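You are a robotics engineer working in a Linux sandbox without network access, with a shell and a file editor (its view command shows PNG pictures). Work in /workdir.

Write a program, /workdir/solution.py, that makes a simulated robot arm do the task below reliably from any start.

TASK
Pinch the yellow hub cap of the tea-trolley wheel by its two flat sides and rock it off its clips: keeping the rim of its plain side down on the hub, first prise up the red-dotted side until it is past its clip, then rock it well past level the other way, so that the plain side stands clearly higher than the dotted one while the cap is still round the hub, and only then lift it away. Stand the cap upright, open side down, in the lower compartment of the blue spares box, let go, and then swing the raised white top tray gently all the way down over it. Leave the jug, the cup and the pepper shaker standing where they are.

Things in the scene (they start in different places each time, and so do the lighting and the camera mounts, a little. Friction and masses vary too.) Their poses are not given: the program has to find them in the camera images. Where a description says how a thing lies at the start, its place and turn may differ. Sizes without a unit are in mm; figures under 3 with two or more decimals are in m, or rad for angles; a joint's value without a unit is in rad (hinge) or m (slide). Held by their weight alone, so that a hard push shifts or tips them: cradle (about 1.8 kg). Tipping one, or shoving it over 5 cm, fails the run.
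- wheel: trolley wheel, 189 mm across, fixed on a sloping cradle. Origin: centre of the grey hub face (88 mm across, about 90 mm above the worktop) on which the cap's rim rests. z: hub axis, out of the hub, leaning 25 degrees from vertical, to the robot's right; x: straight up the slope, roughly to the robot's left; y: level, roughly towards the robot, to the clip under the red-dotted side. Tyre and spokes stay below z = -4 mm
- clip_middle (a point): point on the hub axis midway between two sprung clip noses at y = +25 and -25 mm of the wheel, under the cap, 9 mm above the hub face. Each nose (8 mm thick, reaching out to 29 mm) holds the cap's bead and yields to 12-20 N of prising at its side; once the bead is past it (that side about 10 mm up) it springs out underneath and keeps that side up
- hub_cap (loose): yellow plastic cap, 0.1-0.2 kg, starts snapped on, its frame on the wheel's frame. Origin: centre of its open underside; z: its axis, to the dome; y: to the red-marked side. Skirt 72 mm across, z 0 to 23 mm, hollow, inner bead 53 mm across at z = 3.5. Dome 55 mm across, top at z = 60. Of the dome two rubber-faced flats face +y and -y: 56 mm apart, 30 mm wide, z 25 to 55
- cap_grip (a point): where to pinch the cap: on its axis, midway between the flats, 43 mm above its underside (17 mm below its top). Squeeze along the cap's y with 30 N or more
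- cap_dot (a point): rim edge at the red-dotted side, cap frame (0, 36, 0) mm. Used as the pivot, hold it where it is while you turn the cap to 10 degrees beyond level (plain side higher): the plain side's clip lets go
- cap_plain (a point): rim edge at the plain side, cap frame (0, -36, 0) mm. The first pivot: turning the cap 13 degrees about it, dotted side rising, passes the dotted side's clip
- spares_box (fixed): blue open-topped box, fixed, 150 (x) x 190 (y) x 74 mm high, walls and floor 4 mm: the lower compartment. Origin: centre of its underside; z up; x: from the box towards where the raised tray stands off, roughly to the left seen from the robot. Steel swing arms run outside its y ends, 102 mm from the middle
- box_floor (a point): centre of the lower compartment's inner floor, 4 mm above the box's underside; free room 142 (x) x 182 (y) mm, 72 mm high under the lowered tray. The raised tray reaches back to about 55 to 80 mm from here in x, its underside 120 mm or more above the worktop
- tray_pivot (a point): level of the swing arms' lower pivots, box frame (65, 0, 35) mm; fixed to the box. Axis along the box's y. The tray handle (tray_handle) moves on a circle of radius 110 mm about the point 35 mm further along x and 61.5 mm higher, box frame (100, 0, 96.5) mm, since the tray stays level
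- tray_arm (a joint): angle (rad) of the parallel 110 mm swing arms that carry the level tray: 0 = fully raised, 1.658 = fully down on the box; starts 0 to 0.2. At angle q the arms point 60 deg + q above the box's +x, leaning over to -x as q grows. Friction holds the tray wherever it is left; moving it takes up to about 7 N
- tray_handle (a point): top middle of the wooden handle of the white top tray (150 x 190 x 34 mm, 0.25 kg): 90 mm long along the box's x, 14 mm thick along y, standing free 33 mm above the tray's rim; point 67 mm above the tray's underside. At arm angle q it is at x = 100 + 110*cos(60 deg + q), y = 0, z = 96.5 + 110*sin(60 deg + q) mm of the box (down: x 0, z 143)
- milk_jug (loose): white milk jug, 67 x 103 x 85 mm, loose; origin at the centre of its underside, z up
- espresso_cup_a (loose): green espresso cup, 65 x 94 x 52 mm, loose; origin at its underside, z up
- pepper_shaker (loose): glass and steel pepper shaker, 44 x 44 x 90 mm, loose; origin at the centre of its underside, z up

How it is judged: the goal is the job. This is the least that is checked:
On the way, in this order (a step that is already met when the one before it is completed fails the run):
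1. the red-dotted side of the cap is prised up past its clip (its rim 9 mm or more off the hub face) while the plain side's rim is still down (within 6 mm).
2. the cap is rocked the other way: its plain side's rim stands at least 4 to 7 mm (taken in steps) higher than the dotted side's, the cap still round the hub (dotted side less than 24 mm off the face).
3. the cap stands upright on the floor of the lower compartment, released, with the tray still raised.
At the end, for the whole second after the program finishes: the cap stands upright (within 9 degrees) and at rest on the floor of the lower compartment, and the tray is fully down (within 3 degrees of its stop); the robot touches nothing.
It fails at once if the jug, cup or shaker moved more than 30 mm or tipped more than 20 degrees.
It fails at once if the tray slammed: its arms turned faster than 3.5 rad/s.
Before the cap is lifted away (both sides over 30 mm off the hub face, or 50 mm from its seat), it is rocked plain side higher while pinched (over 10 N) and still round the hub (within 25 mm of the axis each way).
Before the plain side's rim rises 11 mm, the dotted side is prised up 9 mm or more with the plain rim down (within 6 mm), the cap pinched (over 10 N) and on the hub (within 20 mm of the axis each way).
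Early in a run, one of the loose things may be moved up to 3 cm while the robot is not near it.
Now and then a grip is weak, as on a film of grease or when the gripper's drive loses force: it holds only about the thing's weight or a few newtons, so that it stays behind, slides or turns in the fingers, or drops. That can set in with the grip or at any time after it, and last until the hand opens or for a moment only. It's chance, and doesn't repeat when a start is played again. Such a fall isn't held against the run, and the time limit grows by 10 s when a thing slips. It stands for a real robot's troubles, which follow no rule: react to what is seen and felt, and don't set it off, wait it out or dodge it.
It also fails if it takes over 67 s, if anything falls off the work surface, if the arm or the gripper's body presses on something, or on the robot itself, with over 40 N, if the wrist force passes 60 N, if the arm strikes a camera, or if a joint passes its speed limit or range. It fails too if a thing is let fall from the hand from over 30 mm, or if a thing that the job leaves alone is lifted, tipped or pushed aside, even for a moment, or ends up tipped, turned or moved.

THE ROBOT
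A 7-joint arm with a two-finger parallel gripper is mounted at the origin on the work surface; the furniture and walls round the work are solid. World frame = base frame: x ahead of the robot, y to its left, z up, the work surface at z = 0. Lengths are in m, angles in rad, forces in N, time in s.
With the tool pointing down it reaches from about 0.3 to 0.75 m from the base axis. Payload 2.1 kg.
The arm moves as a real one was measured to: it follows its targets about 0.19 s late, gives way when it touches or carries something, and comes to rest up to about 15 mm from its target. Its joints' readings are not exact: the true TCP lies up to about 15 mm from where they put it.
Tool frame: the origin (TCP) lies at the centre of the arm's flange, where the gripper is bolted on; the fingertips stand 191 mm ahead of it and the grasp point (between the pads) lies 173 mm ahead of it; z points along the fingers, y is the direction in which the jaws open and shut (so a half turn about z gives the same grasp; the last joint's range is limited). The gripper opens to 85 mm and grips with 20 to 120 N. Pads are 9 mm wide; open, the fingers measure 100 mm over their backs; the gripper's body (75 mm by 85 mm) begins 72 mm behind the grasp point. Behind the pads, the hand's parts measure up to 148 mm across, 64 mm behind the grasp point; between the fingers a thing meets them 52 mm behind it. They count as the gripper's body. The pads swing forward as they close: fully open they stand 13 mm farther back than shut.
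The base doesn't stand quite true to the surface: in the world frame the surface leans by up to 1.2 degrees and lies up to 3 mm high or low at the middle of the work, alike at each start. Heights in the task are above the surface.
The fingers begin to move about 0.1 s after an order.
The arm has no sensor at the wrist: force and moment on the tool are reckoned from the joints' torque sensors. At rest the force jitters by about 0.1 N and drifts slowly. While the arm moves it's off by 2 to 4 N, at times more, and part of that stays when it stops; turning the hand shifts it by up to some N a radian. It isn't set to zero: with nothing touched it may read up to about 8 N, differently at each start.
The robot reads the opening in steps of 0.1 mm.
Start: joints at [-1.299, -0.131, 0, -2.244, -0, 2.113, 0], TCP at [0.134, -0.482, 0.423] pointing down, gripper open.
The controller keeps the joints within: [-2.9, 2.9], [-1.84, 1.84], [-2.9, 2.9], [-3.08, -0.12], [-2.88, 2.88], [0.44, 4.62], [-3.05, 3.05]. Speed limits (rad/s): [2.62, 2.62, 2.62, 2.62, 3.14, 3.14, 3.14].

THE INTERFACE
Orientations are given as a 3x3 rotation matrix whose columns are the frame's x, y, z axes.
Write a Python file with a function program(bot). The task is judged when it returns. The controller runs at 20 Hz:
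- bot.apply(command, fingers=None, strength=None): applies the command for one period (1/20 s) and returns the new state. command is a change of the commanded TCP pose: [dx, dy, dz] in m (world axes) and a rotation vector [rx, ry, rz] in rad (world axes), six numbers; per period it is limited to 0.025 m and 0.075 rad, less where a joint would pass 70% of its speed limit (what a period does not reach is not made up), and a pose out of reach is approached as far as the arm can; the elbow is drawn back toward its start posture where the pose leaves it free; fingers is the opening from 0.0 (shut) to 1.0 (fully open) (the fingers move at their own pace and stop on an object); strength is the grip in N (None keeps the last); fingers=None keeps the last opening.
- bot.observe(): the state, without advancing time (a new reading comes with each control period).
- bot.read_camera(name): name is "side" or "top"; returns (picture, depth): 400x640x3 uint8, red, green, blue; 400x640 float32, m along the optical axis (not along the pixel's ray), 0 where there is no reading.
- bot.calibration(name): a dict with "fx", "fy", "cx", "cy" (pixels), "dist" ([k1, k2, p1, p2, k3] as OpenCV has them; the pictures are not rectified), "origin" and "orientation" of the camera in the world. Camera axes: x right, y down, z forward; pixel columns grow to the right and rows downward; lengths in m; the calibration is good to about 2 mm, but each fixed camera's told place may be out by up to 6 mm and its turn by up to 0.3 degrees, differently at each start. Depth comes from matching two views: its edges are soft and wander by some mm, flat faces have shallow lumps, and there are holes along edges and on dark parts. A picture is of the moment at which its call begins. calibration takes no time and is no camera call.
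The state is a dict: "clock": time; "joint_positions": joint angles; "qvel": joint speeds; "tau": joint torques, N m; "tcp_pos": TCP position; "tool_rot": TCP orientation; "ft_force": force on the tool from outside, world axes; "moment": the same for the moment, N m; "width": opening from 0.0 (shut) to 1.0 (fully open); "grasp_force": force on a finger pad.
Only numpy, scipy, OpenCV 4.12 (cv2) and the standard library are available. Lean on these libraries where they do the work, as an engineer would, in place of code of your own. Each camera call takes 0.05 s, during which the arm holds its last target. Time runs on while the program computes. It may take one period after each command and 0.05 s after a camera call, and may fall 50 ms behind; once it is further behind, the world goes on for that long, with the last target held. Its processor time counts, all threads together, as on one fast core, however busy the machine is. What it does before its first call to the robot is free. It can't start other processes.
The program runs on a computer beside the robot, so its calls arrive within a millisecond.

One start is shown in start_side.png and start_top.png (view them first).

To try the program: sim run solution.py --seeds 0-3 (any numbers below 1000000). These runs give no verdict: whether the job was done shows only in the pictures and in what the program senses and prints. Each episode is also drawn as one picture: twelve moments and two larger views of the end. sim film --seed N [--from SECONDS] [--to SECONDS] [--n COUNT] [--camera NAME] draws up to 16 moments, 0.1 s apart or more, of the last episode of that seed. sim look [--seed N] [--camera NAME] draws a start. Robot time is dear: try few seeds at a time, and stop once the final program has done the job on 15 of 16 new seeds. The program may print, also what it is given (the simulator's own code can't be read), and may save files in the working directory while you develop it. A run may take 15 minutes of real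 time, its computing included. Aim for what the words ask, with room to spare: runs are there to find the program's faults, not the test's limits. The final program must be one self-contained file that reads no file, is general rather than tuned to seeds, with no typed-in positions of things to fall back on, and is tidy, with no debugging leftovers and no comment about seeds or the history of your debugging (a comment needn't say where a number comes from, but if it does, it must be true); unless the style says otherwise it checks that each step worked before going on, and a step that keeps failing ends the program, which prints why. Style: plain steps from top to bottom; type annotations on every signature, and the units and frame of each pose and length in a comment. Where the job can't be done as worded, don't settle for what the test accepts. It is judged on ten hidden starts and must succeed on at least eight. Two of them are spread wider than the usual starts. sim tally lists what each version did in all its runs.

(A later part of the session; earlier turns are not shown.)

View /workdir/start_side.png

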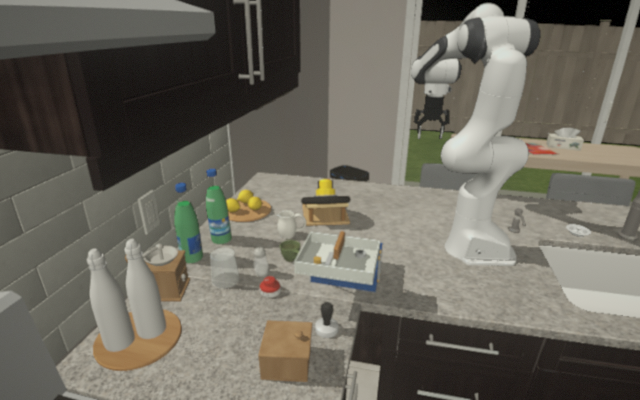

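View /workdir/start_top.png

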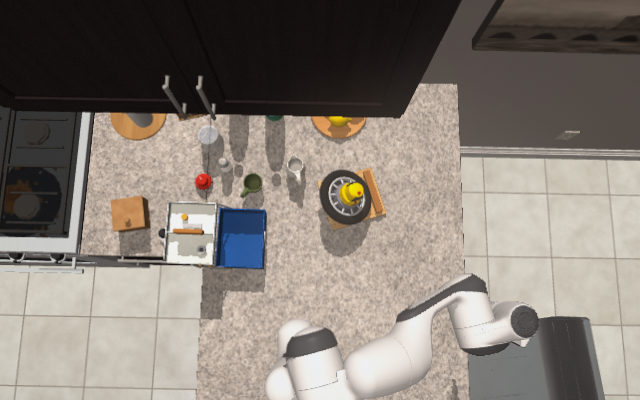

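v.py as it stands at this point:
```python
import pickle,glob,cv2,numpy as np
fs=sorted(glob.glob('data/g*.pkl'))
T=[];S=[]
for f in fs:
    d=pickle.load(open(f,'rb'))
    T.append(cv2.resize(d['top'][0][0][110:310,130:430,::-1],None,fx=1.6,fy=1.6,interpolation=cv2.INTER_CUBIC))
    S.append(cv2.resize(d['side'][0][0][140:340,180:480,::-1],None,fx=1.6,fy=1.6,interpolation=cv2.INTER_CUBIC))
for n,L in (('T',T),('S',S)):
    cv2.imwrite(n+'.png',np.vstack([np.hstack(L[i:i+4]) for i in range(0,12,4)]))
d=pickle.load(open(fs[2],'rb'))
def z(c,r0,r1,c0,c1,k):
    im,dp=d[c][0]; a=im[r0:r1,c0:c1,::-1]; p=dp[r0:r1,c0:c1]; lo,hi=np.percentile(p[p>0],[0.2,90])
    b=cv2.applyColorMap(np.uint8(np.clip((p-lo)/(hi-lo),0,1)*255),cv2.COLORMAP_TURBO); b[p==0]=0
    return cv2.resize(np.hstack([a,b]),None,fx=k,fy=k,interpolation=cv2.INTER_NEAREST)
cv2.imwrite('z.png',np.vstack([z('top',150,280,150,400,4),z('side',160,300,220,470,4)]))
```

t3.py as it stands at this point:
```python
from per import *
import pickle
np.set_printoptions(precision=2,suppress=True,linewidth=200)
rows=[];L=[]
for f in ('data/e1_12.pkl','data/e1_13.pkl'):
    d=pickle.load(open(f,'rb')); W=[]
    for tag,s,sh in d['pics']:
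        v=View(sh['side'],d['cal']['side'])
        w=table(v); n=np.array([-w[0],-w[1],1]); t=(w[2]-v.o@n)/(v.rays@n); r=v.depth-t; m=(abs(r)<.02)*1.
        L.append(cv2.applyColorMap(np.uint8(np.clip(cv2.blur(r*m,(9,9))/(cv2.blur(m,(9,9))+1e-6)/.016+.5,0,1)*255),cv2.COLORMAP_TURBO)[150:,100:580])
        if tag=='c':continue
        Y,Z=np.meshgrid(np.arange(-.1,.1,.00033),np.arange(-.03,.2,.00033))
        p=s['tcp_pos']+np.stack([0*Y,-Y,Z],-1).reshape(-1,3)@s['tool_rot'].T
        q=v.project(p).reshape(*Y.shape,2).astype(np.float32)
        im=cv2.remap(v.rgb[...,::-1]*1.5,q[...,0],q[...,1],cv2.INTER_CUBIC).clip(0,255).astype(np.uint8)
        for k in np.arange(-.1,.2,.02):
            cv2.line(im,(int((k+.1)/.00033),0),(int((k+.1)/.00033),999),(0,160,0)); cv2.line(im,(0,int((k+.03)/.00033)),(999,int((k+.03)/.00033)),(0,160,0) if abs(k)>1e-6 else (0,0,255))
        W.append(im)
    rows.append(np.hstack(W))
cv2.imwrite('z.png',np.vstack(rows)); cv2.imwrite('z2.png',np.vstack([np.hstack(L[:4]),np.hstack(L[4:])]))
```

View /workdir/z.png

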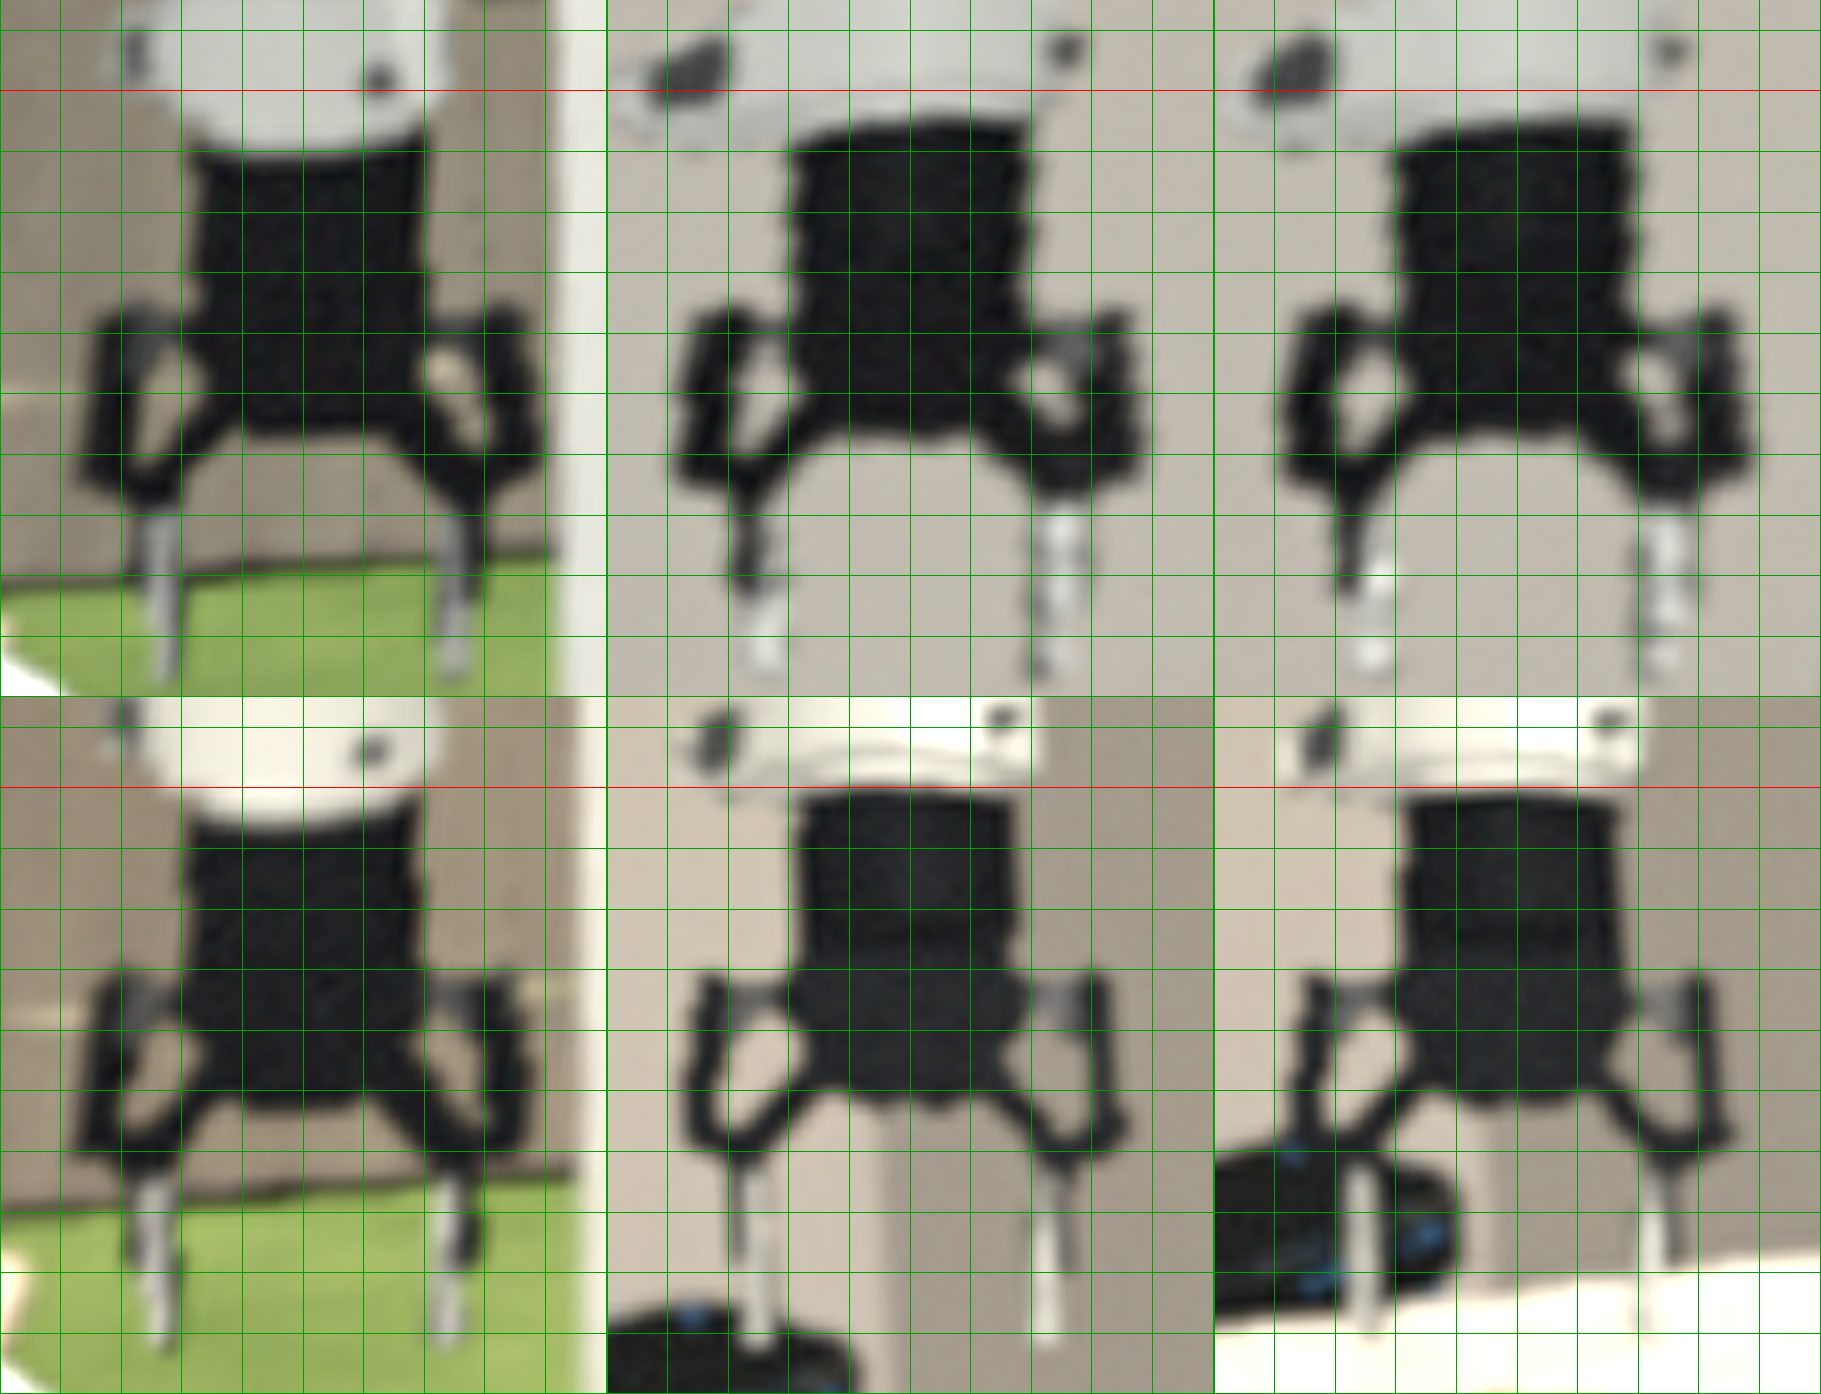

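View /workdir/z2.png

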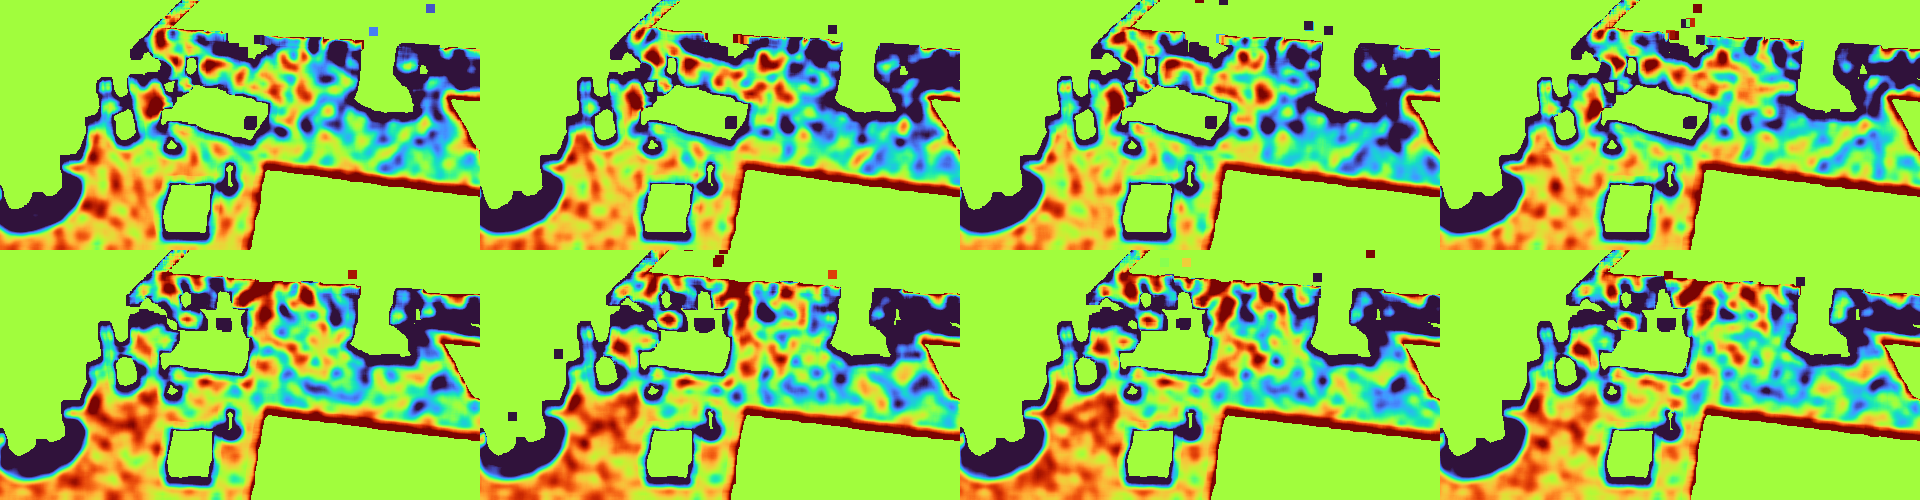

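```bash
cd /workdir; cat > core.py <<'E'
"""Rock the hub cap off the trolley wheel, stand it in the spares box and lower the tray.

Units: m, rad, N, s. A pose is a 4x4 matrix and is in the world frame unless its comment says
otherwise. "World" is the robot's base frame as the top camera sees it; Arm.offset takes the
arm's readings there. The hand frame has the tool's axes and its origin at the grasp point.
"""
from __future__ import annotations

from collections import deque
from typing import Any, Callable, NamedTuple

import cv2
import numpy as np
from scipy.ndimage import map_coordinates
from scipy.optimize import least_squares
from scipy.spatial.transform import Rotation

Array = np.ndarray

PERIOD = 0.05  # s, one control period
LAG = 4  # periods by which the arm follows its target
GRASP_POINT = 0.173  # m, along tool z from the flange
TIP_SHUT = 0.018  # m, hand z of the shut fingertips
PAD_HALF_WIDTH = 0.0045  # m, along hand x
FULL_OPENING = 0.085  # m

HUB_HEIGHT = 0.090  # m, hub face above the worktop
HUB_LEAN = np.radians(25)  # rad, hub axis from the worktop's normal
RIM_RADIUS = 0.036  # m, cap's skirt
SKIRT_HEIGHT = 0.023  # m, cap z
DOME_RADIUS = 0.0275  # m
CAP_HEIGHT = 0.060  # m, cap z
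CAP_FLATS = 0.056  # m, between the flats along cap y

BOX_HALF = (0.075, 0.095)  # m, box x and y
BOX_HEIGHT = 0.074  # m, box z
BOX_FLOOR = 0.004  # m, box z
TRAY_DOWN = 1.658  # rad, swing arms at their stop


class StepFailed(Exception):
    """A step did not work; the message says why."""


# ---------------------------------------------------------------- geometry

def unit(v: Array) -> Array:
    return v / np.linalg.norm(v, axis=-1, keepdims=True)


def shift(x: float = 0.0, y: float = 0.0, z: float = 0.0) -> Array:
    """Pose that translates by (x, y, z), m."""
    pose = np.eye(4)
    pose[:3, 3] = x, y, z
    return pose


def turn(x: float = 0.0, y: float = 0.0, z: float = 0.0) -> Array:
    """Pose that rotates by the rotation vector (x, y, z), rad."""
    pose = np.eye(4)
    pose[:3, :3] = Rotation.from_rotvec([x, y, z]).as_matrix()
    return pose


def inverse(pose: Array) -> Array:
    return np.linalg.inv(pose)


def transform(pose: Array, points: Any) -> Array:
    """Points (m) given in the pose's frame, expressed in its parent frame."""
    return np.asarray(points) @ pose[:3, :3].T + pose[:3, 3]


def difference(to: Array, start: Array) -> Array:
    """Translation (m) and rotation vector (rad), in world axes, from one pose to another."""
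    spin = Rotation.from_matrix(to[:3, :3] @ start[:3, :3].T).as_rotvec()
    return np.r_[to[:3, 3] - start[:3, 3], spin]


def displaced(pose: Array, change: Array) -> Array:
    """The pose moved by a translation (m) and turned in place by a rotation vector (rad)."""
    moved = turn(*change[3:]) @ pose
    moved[:3, 3] = pose[:3, 3] + change[:3]
    return moved


def ease(u: float) -> float:
    return u * u * (3 - 2 * u)


FACING = turn(y=np.pi)  # hand axes in the frame of a thing that is gripped from above


def handle_point(angle: float) -> Array:
    """Top middle of the tray's handle (m, box frame) at a swing-arm angle (rad)."""
    lean = np.radians(60) + angle
    return np.array([0.100 + 0.110 * np.cos(lean), 0.0, 0.0965 + 0.110 * np.sin(lean)])


# ---------------------------------------------------------------- cameras

class View:
    """A few averaged pictures from one camera, with its projection."""

    def __init__(self, bot: Any, name: str, frames: int = 2) -> None:
        shots = [bot.read_camera(name) for _ in range(frames)]
        told = bot.calibration(name)
        self.origin = np.asarray(told["origin"])  # m, world
        self.axes = np.asarray(told["orientation"])
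        self.matrix = np.array([[told["fx"], 0, told["cx"]], [0, told["fy"], told["cy"]], [0, 0, 1]])
        self.distortion = np.asarray(told["dist"])
        depths = np.array([depth for _, depth in shots])
        self.depth = depths.sum(0) / np.maximum((depths > 0).sum(0), 1)  # m, 0 in holes
        self.rgb = np.mean([picture for picture, _ in shots], axis=0, dtype=np.float32)
        red, green, blue = cv2.split(self.rgb)
        self.hue, self.saturation, _ = cv2.split(cv2.cvtColor(self.rgb / 255, cv2.COLOR_RGB2HSV))
        self.darkness = -np.log(np.maximum(np.maximum(red, green), blue) + 20)
        self.yellowness = (np.minimum(red, 1.3 * green) - blue) / (red + 30)
        self.blueness = (blue - red) / (blue + 30)

    def project(self, points: Array) -> Array:
        """Pixels (column, row) of world points (m)."""
        local = (np.atleast_2d(points) - self.origin) @ self.axes
        return cv2.projectPoints(local, np.zeros(3), np.zeros(3), self.matrix, self.distortion)[0][:, 0]

    def rays(self, pixels: Array) -> Array:
        """World directions through pixels, scaled to 1 m along the optical axis."""
        flat = cv2.undistortPoints(pixels.reshape(-1, 1, 2).astype(float), self.matrix, self.distortion)
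        return np.c_[flat[:, 0], np.ones(len(flat))] @ self.axes.T

    def points(self, mask: Array) -> Array:
        """World points (m) of the masked pixels that have a depth."""
        rows, columns = np.nonzero(mask & (self.depth > 0))
        if len(rows) == 0:
            return np.empty((0, 3))
        return self.origin + self.rays(np.c_[columns, rows]) * self.depth[rows, columns, None]

    def blobs(self, mask: Array, least_pixels: int) -> list[Array]:
        """Masks of the connected patches of a mask, largest first."""
        _, labels, stats, _ = cv2.connectedComponentsWithStats(mask.astype(np.uint8))
        areas = stats[1:, cv2.CC_STAT_AREA]
        patches = [labels == i + 1 for i in np.argsort(-areas) if areas[i] >= least_pixels]
        return [patch for patch in patches if self.depth[patch].any()]

    def across(self, point: Array) -> Array:
        """Two world directions (rows) square to the line of sight to a point (m, world)."""
        sight = unit(point - self.origin)
        down = unit(np.cross(sight, self.axes[:, 0]))
        return np.array([np.cross(down, sight), down])


class Edge(NamedTuple):
    """A stretch of a thing's outline."""
    image: Array  # falls in value from inside the outline to outside
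    points: Array  # m, world
    outward: Array  # world directions that leave the thing at these points


def find_edge(view: View, edge: Edge, reach: float) -> tuple[Array, Array, Array]:
    """Search `reach` pixels across an edge: pixels found, their normals, and which are distinct."""
    pixels = view.project(edge.points)
    normals = unit(view.project(edge.points + 1e-3 * edge.outward) - pixels)
    steps = np.arange(-reach - 0.75, reach + 0.76, 0.25)
    samples = pixels[:, None] + steps[:, None] * normals[:, None]
    profile = map_coordinates(edge.image, [samples[..., 1], samples[..., 0]], order=1, mode="nearest")
    drop, steps = profile[:, :-6] - profile[:, 6:], steps[3:-3]
    best, contrast = steps[drop.argmax(1)], drop.max(1)
    weight = np.maximum(drop - 0.6 * contrast[:, None], 0) * (abs(steps - best[:, None]) < 1.6)
    offset = (weight * steps).sum(1) / np.maximum(weight.sum(1), 1e-9)
    return pixels + offset[:, None] * normals, normals, (contrast > 0.15) & (abs(best) < reach)


def fit_outline(view: View, outline: Callable[[Array], list[Edge]], guess: Any,
                reaches: tuple[float, ...]) -> tuple[Array, float]:
    """Fit an outline's parameters to the picture; also gives the share of it that matches."""
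    values, matched = np.array(guess, float), 0.0
    for reach in reaches:
        found = [find_edge(view, edge, reach) for edge in outline(values)]
        pixels, normals, distinct = (np.concatenate(part) for part in zip(*found))
        if distinct.sum() < 3 * len(values):
            return values, 0.0

        def misses(trial: Array) -> Array:
            drawn = view.project(np.concatenate([edge.points for edge in outline(trial)]))
            return ((drawn - pixels) * normals).sum(1)[distinct]

        result = least_squares(misses, values, loss="soft_l1", f_scale=0.1 * reach,
                               x_scale="jac", max_nfev=6)
        values, matched = result.x, float((abs(result.fun) < 0.7).sum() / len(distinct))
    return values, matched


def ring_edge(view: View, image: Array, pose: Array, radius: float, z: float,
              degrees: Array, tube: float = 0.0, side: float = 1.0) -> Edge:
    """Outer (side 1) or inner (-1) outline of a ring about the pose's z; lengths in m."""
    angles = np.radians(degrees)
    spokes = np.c_[np.cos(angles), np.sin(angles)] @ pose[:3, :2].T
    centres = transform(pose, [0, 0, z]) + radius * spokes
    outward = unit(np.cross(np.cross(pose[:3, 2], spokes), centres - view.origin))
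    outward *= side * np.sign((outward * spokes).sum(1))[:, None]
    return Edge(image, centres + tube * outward, outward)


def cylinder_edges(view: View, image: Array, pose: Array, radius: float, heights: Array) -> list[Edge]:
    """Both flanks of a cylinder about the pose's z; radius and heights in m."""
    side = unit(np.cross(pose[:3, 2], pose[:3, 3] - view.origin))
    axis = pose[:3, 3] + heights[:, None] * pose[:3, 2]
    return [Edge(image, axis + radius * s * side, np.tile(s * side, (len(axis), 1))) for s in (1, -1)]


def end_edge(view: View, image: Array, pose: Array, radius: float, z: float, end: float) -> Edge:
    """Outline of a cylinder's end that faces the pose's +z (end 1) or -z (-1); lengths in m."""
    axis, centre = pose[:3, 2], transform(pose, [0, 0, z])
    side = unit(np.cross(axis, centre - view.origin))
    away = np.cross(side, axis) * np.sign(end * axis @ (view.origin - centre))
    angles = np.linspace(-0.9, 0.9, 13)[:, None]
    points = centre + radius * (np.sin(angles) * side + np.cos(angles) * away)
    return Edge(image, points, np.tile(end * axis, (len(points), 1)))


# ---------------------------------------------------------------- finding things

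def find_worktop(top: View) -> Array:
    """Pose of the worktop: origin at the robot's base, z its normal."""
    sparse = np.zeros(top.depth.shape, bool)
    sparse[::3, ::3] = True
    points = top.points(sparse)
    distance = np.hypot(points[:, 0], points[:, 1])
    points = points[(points[:, 0] > 0.2) & (distance < 0.75) & (abs(points[:, 2]) < 0.04)]
    design = np.c_[points[:, :2], np.ones(len(points))]
    plane = least_squares(lambda w: design @ w - points[:, 2], np.zeros(3), loss="cauchy", f_scale=0.004).x
    return shift(z=plane[2]) @ turn(x=plane[1], y=-plane[0])


def yellow_patches(view: View, least_pixels: int) -> list[Array]:
    return view.blobs((view.hue > 40) & (view.hue < 70) & (view.saturation > 0.6), least_pixels)


def find_wheel(top: View, worktop: Array) -> Array:
    """Pose of the wheel, from the outlines of its tyre and of the cap seated on it."""
    def pose_of(values: Array) -> Array:  # x, y (m) and turn (rad) on the worktop
        return worktop @ shift(*values[:2], HUB_HEIGHT) @ turn(z=values[2]) @ turn(y=-HUB_LEAN)

    def outline(values: Array) -> list[Edge]:  # radii and heights (m, wheel frame) as they look
        pose = pose_of(values)
        return [ring_edge(top, top.darkness, pose, 0.0804, -0.019, np.arange(0, 360, 4), tube=0.013),
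                ring_edge(top, top.darkness, pose, 0.068, -0.011, np.arange(-115, 116, 4), side=-1),
                ring_edge(top, top.yellowness, pose, 0.025, 0.058, np.arange(130, 231, 5)),
                ring_edge(top, top.yellowness, pose, 0.035, 0.0, np.arange(-70, 71, 5))]

    for patch in yellow_patches(top, 150):
        x, y, z = np.median(transform(inverse(worktop), top.points(patch)), axis=0)
        if HUB_HEIGHT < z < HUB_HEIGHT + CAP_HEIGHT:
            values, matched = fit_outline(top, outline, [x, y, np.pi / 2], (6, 5, 4, 3, 2))
            if matched > 0.6:
                return pose_of(values)
    raise StepFailed("the wheel with its cap is not in the top picture")


def find_box(top: View, worktop: Array) -> Array:
    """Pose of the box, from the outlines of the three walls that the tray leaves in sight."""
    def pose_of(values: Array) -> Array:  # x, y (m) and turn (rad) on the worktop
        return worktop @ shift(*values[:2]) @ turn(z=values[2])

    def outline(values: Array) -> list[Edge]:
        pose, (half_x, half_y) = pose_of(values), BOX_HALF
        camera = transform(inverse(pose), top.origin)  # m, box frame
        edges = []
        for start, stop, normal in (((-half_x, -0.085), (-half_x, 0.085), (-1, 0)),
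                                    ((-0.065, half_y), (0.035, half_y), (0, 1)),
                                    ((-0.065, -half_y), (0.035, -half_y), (0, -1))):
            z = 0.0 if (camera[:2] - start) @ normal > 0 else BOX_HEIGHT
            points = transform(pose, np.linspace((*start, z), (*stop, z), 30))
            edges.append(Edge(top.blueness, points, np.tile(pose[:3, :2] @ normal, (30, 1))))
        return edges

    for patch in top.blobs(top.blueness > 0.25, 800):
        points = transform(inverse(worktop), top.points(patch))
        if abs(np.median(points[:, 2])) < BOX_HEIGHT:
            (x, y), _, degrees = cv2.minAreaRect(points[:, :2].astype(np.float32))
            heading = np.radians((degrees + 45) % 90 + 45)
            values, matched = fit_outline(top, outline, [x, y, heading], (8, 5, 3, 2))
            if matched > 0.6:
                return pose_of(values)
    raise StepFailed("the blue box is not in the top picture")


def find_tray_angle(view: View, box: Array) -> float:
    """Angle (rad) of the swing arms, from where the wooden handle shows on its circle."""
    angles = np.arange(-0.1, TRAY_DOWN + 0.1, 0.005)
    middles = transform(box, [handle_point(angle) - [0, 0, 0.016] for angle in angles])  # m, world
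    track = view.project(middles)
    for patch in view.blobs((view.hue > 12) & (view.hue < 38) & (view.saturation > 0.45), 60):
        misses = np.linalg.norm(track - np.argwhere(patch).mean(0)[::-1], axis=1)
        best = misses.argmin()
        if misses[best] < 4 and np.linalg.norm(np.median(view.points(patch), axis=0) - middles[best]) < 0.04:
            return float(angles[best])
    raise StepFailed("the tray's handle is not in the picture")


def see_hand(side: View, hand: Array) -> Array:
    """Shift (m, world) from a believed hand pose to where the side camera sees the hand."""
    across = side.across(hand[:3, 3])

    def outline(values: Array) -> list[Edge]:  # radii and heights in m, tool frame
        flange = shift(*values @ across) @ hand @ shift(z=-GRASP_POINT)
        return [*cylinder_edges(side, side.darkness, flange, 0.0375, np.linspace(0.015, 0.055, 12)),
                end_edge(side, side.darkness, flange, 0.030, 0.0, -1),
                end_edge(side, side.darkness, flange, 0.020, 0.102, 1)]

    values, matched = fit_outline(side, outline, [0, 0], (9, 5, 3, 2))
    print('hand',matched)
    if matched < 0.5:
        raise StepFailed("the hand is not in the side picture")
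    return values @ across


def see_cap(side: View, guess: Array) -> tuple[Array, float]:
    """The guessed cap pose, shifted and tilted to fit the side picture, and how well it matches."""
    across = side.across(guess[:3, 3])

    def pose_of(values: Array) -> Array:  # shift across the line of sight (m), tilt about cap x (rad)
        return shift(*values[:2] @ across) @ guess @ turn(x=values[2])

    def outline(values: Array) -> list[Edge]:
        pose = pose_of(values)
        return [*cylinder_edges(side, side.yellowness, pose, RIM_RADIUS, np.linspace(0.004, 0.019, 7)),
                end_edge(side, side.yellowness, pose, 0.024, CAP_HEIGHT, 1),
                end_edge(side, side.yellowness, pose, RIM_RADIUS, 0.0, -1)]

    middle = side.project(transform(guess, [0, 0, 0.027]))[0]
    rows, columns = np.nonzero(side.yellowness > 0.4)
    near = np.hypot(columns - middle[0], rows - middle[1]) < 20
    if near.sum() < 60:
        return guess, 0.0
    pixel = np.linalg.norm(guess[:3, 3] - side.origin) / side.matrix[0, 0]  # m per pixel
    start = (np.array([columns[near].mean(), rows[near].mean()]) - middle) * pixel
    values, matched = fit_outline(side, outline, [*start, 0], (4, 3, 2))
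    return pose_of(values), matched


# ---------------------------------------------------------------- the arm

class Arm:
    """Moves the hand frame, trimming out the arm's sag and friction from its own readings."""

    def __init__(self, bot: Any) -> None:
        self.bot = bot
        self.state = bot.observe()
        self.offset = np.zeros(3)  # m, world: true hand position less its reading
        self.trim = np.zeros(6)  # m and rad, world axes: added to the goal
        self.goals = deque([self.hand] * (LAG + 1), maxlen=LAG + 1)  # latest hand goals
        self.target = self.hand @ shift(z=-GRASP_POINT)  # commanded flange pose, as the arm reads it

    @property
    def hand(self) -> Array:
        """Measured pose of the hand."""
        flange = shift(*self.state["tcp_pos"] + self.offset)
        flange[:3, :3] = self.state["tool_rot"]
        return flange @ shift(z=GRASP_POINT)

    @property
    def goal(self) -> Array:
        return self.goals[-1]

    @property
    def force(self) -> Array:
        """Force on the tool (N, world axes), not zeroed."""
        return np.asarray(self.state["ft_force"])

    @property
    def opening(self) -> float:
        """Gap between the pads, m."""
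        return self.state["width"] * FULL_OPENING

    def correct(self, error: Array) -> None:
        """Note that the hand is really `error` (m, world) from where it was believed to be."""
        self.offset = self.offset + error
        self.goals.extend([shift(*error) @ goal for goal in self.goals])

    def step(self, goal: Array, firm: bool = True) -> None:
        """One period towards a hand pose. If not firm, the position gives way to contact."""
        self.goals.append(goal)
        error = difference(self.goals[0], self.hand)
        travel = difference(goal, self.goals[0])
        if np.linalg.norm(travel[:3]) < 0.015 and np.linalg.norm(travel[3:]) < 0.06:
            self.trim[3:] += 0.12 * np.clip(error[3:], -0.03, 0.03)
            if firm:
                self.trim[:3] += 0.12 * np.clip(error[:3], -0.005, 0.005)
            self.trim = np.clip(self.trim, -np.repeat([0.02, 0.1], 3), np.repeat([0.02, 0.1], 3))
        target = shift(*-self.offset) @ displaced(goal, self.trim) @ shift(z=-GRASP_POINT)
        change = difference(target, self.target)
        change /= max(1.0, np.linalg.norm(change[:3]) / 0.024, np.linalg.norm(change[3:]) / 0.06)
        self.target = displaced(self.target, change)
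        self.state = self.bot.apply(change)

    def hold(self, seconds: float, firm: bool = True) -> None:
        for _ in range(round(seconds / PERIOD)):
            self.step(self.goal, firm)

    def follow(self, path: Callable[[float], Array], seconds: float, firm: bool = True) -> None:
        """Run smoothly along hand poses path(0) to path(1)."""
        count = max(1, round(seconds / PERIOD))
        for i in range(1, count + 1):
            self.step(path(ease(i / count)), firm)

    def move(self, goal: Array, speed: float = 0.25, firm: bool = True) -> None:
        """Move the hand in a straight line at a mean speed in m/s."""
        start = self.goal
        change = difference(goal, start)
        seconds = max(0.4, np.linalg.norm(change[:3]) / speed, np.linalg.norm(change[3:]) / 0.6)
        self.follow(lambda u: displaced(start, u * change), seconds, firm)

    def settle(self, tolerance: float = 0.0015) -> None:
        """Wait until the hand is within `tolerance` (m) of its goal."""
        self.hold(LAG * PERIOD)
        for _ in range(30):
            error = difference(self.goal, self.hand)
            if np.linalg.norm(error[:3]) < tolerance and np.linalg.norm(error[3:]) < 0.012:
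                return
            self.step(self.goal)

    def fingers(self, opening: float, strength: float | None = None) -> None:
        """Order an opening (m) and a grip (N); the fingers move during the periods that follow."""
        self.state = self.bot.apply(np.zeros(6), opening / FULL_OPENING, strength)
E
cat > t4.py <<'E'
from core import *
import glob,pickle,time
np.set_printoptions(precision=4,suppress=True)
class B:
    def __init__(s,sh,cal): s.sh=sh;s.cal=cal;s.i=0
    def read_camera(s,n): s.i+=1; return s.sh[n][s.i%len(s.sh[n])]
    def calibration(s,n): return s.cal[n]
if __name__=='__main__':
  W=[]
  for f in sorted(glob.glob('data/g*.pkl')):
    d=pickle.load(open(f,'rb')); b=B(d,{c:d[c+'_cal'] for c in('top','side')}); t=time.time()
    top=View(b,'top'); w=find_worktop(top); wh=find_wheel(top,w); box=find_box(top,w); q=find_tray_angle(top,box)
    side=View(b,'side'); c,m=see_cap(side,wh)
    print(wh[:3,3],box[:3,3],np.degrees(np.arctan2(box[1,0],box[0,0])).round(1),round(q,3),difference(c,wh)[:3]@wh[:3,:3],np.degrees(difference(c,wh)[3:]@wh[:3,0]).round(1),round(m,2),round(time.time()-t,2))
    u0,v0=(top.project(box[:3,3])[0]-[90,45]).astype(int)
    im=cv2.resize(top.rgb[v0:v0+90,u0:u0+120,::-1].astype(np.uint8),None,fx=4,fy=4,interpolation=cv2.INTER_CUBIC)
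    for z,hx,hy,o in ((.074,.075,.095,0),(0,.045,.007,handle_point(q))):
        P=top.project(transform(box,np.array([[hx,hy,z],[hx,-hy,z],[-hx,-hy,z],[-hx,hy,z]])+o))
        cv2.polylines(im,[np.int32((P-[u0,v0]+.5)*4)],True,(0,255,0))
    W.append(im)
  cv2.imwrite('z.png',np.vstack([np.hstack(W[i:i+4]) for i in (0,4,8)]))
  for f in ('data/e1_12.pkl','data/e1_13.pkl'):
    d=pickle.load(open(f,'rb'))
    for tag,s,sh in d['pics'][1:]:
        side=View(B(sh,d['cal']),'side'); H=shift(*s['tcp_pos']); H[:3,:3]=s['tool_rot']
        print(see_hand(side,H@shift(z=.173))@d['R'])
E
python3 t4.py
```

View /workdir/z.png

```text
[ 0.4701 -0.1737  0.0925] [0.4317 0.1287 0.0062] 81.2 0.1 [ 0.0009 -0.0014 -0.0086] -3.6 0.75 0.15
[ 0.3965 -0.2277  0.088 ] [0.4553 0.1802 0.0033] 79.0 0.025 [-0.0002  0.0004 -0.0086] 1.1 0.85 0.13
[ 0.442  -0.2431  0.0884] [0.4581 0.0707 0.0024] 83.9 0.035 [0.0004 0.0022 0.0099] -0.0 0.97 0.13
[ 0.5022 -0.0548  0.0832] [ 0.4656  0.1847 -0.0033] 91.1 0.075 [-0.0002  0.0009  0.0109] 2.1 1.0 0.13
[ 0.4691 -0.3115  0.0875] [0.4259 0.2168 0.0032] 77.3 0.175 [-0.0015  0.0026 -0.0077] 2.2 0.75 0.13
[ 0.5328 -0.097   0.096 ] [0.394  0.1762 0.0073] 90.6 0.11 [ 0.0002 -0.0012 -0.0017] 0.4 0.97 0.12
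[ 0.4279 -0.1742  0.0884] [0.4816 0.0459 0.0014] 89.1 0.09 [ 0.0038 -0.0089 -0.0018] -4.4 0.8 0.13
Traceback (most recent call last):
  File "/workdir/t4.py", line 12, in <module>
    top=View(b,'top'); w=find_worktop(top); wh=find_wheel(top,w); box=find_box(top,w); q=find_tray_angle(top,box)
                                                                      ~~~~~~~~^^^^^^^
  File "/workdir/core.py", line 285, in find_box
    raise StepFailed("the blue box is not in the top picture")
core.StepFailed: the blue box is not in the top picture
```

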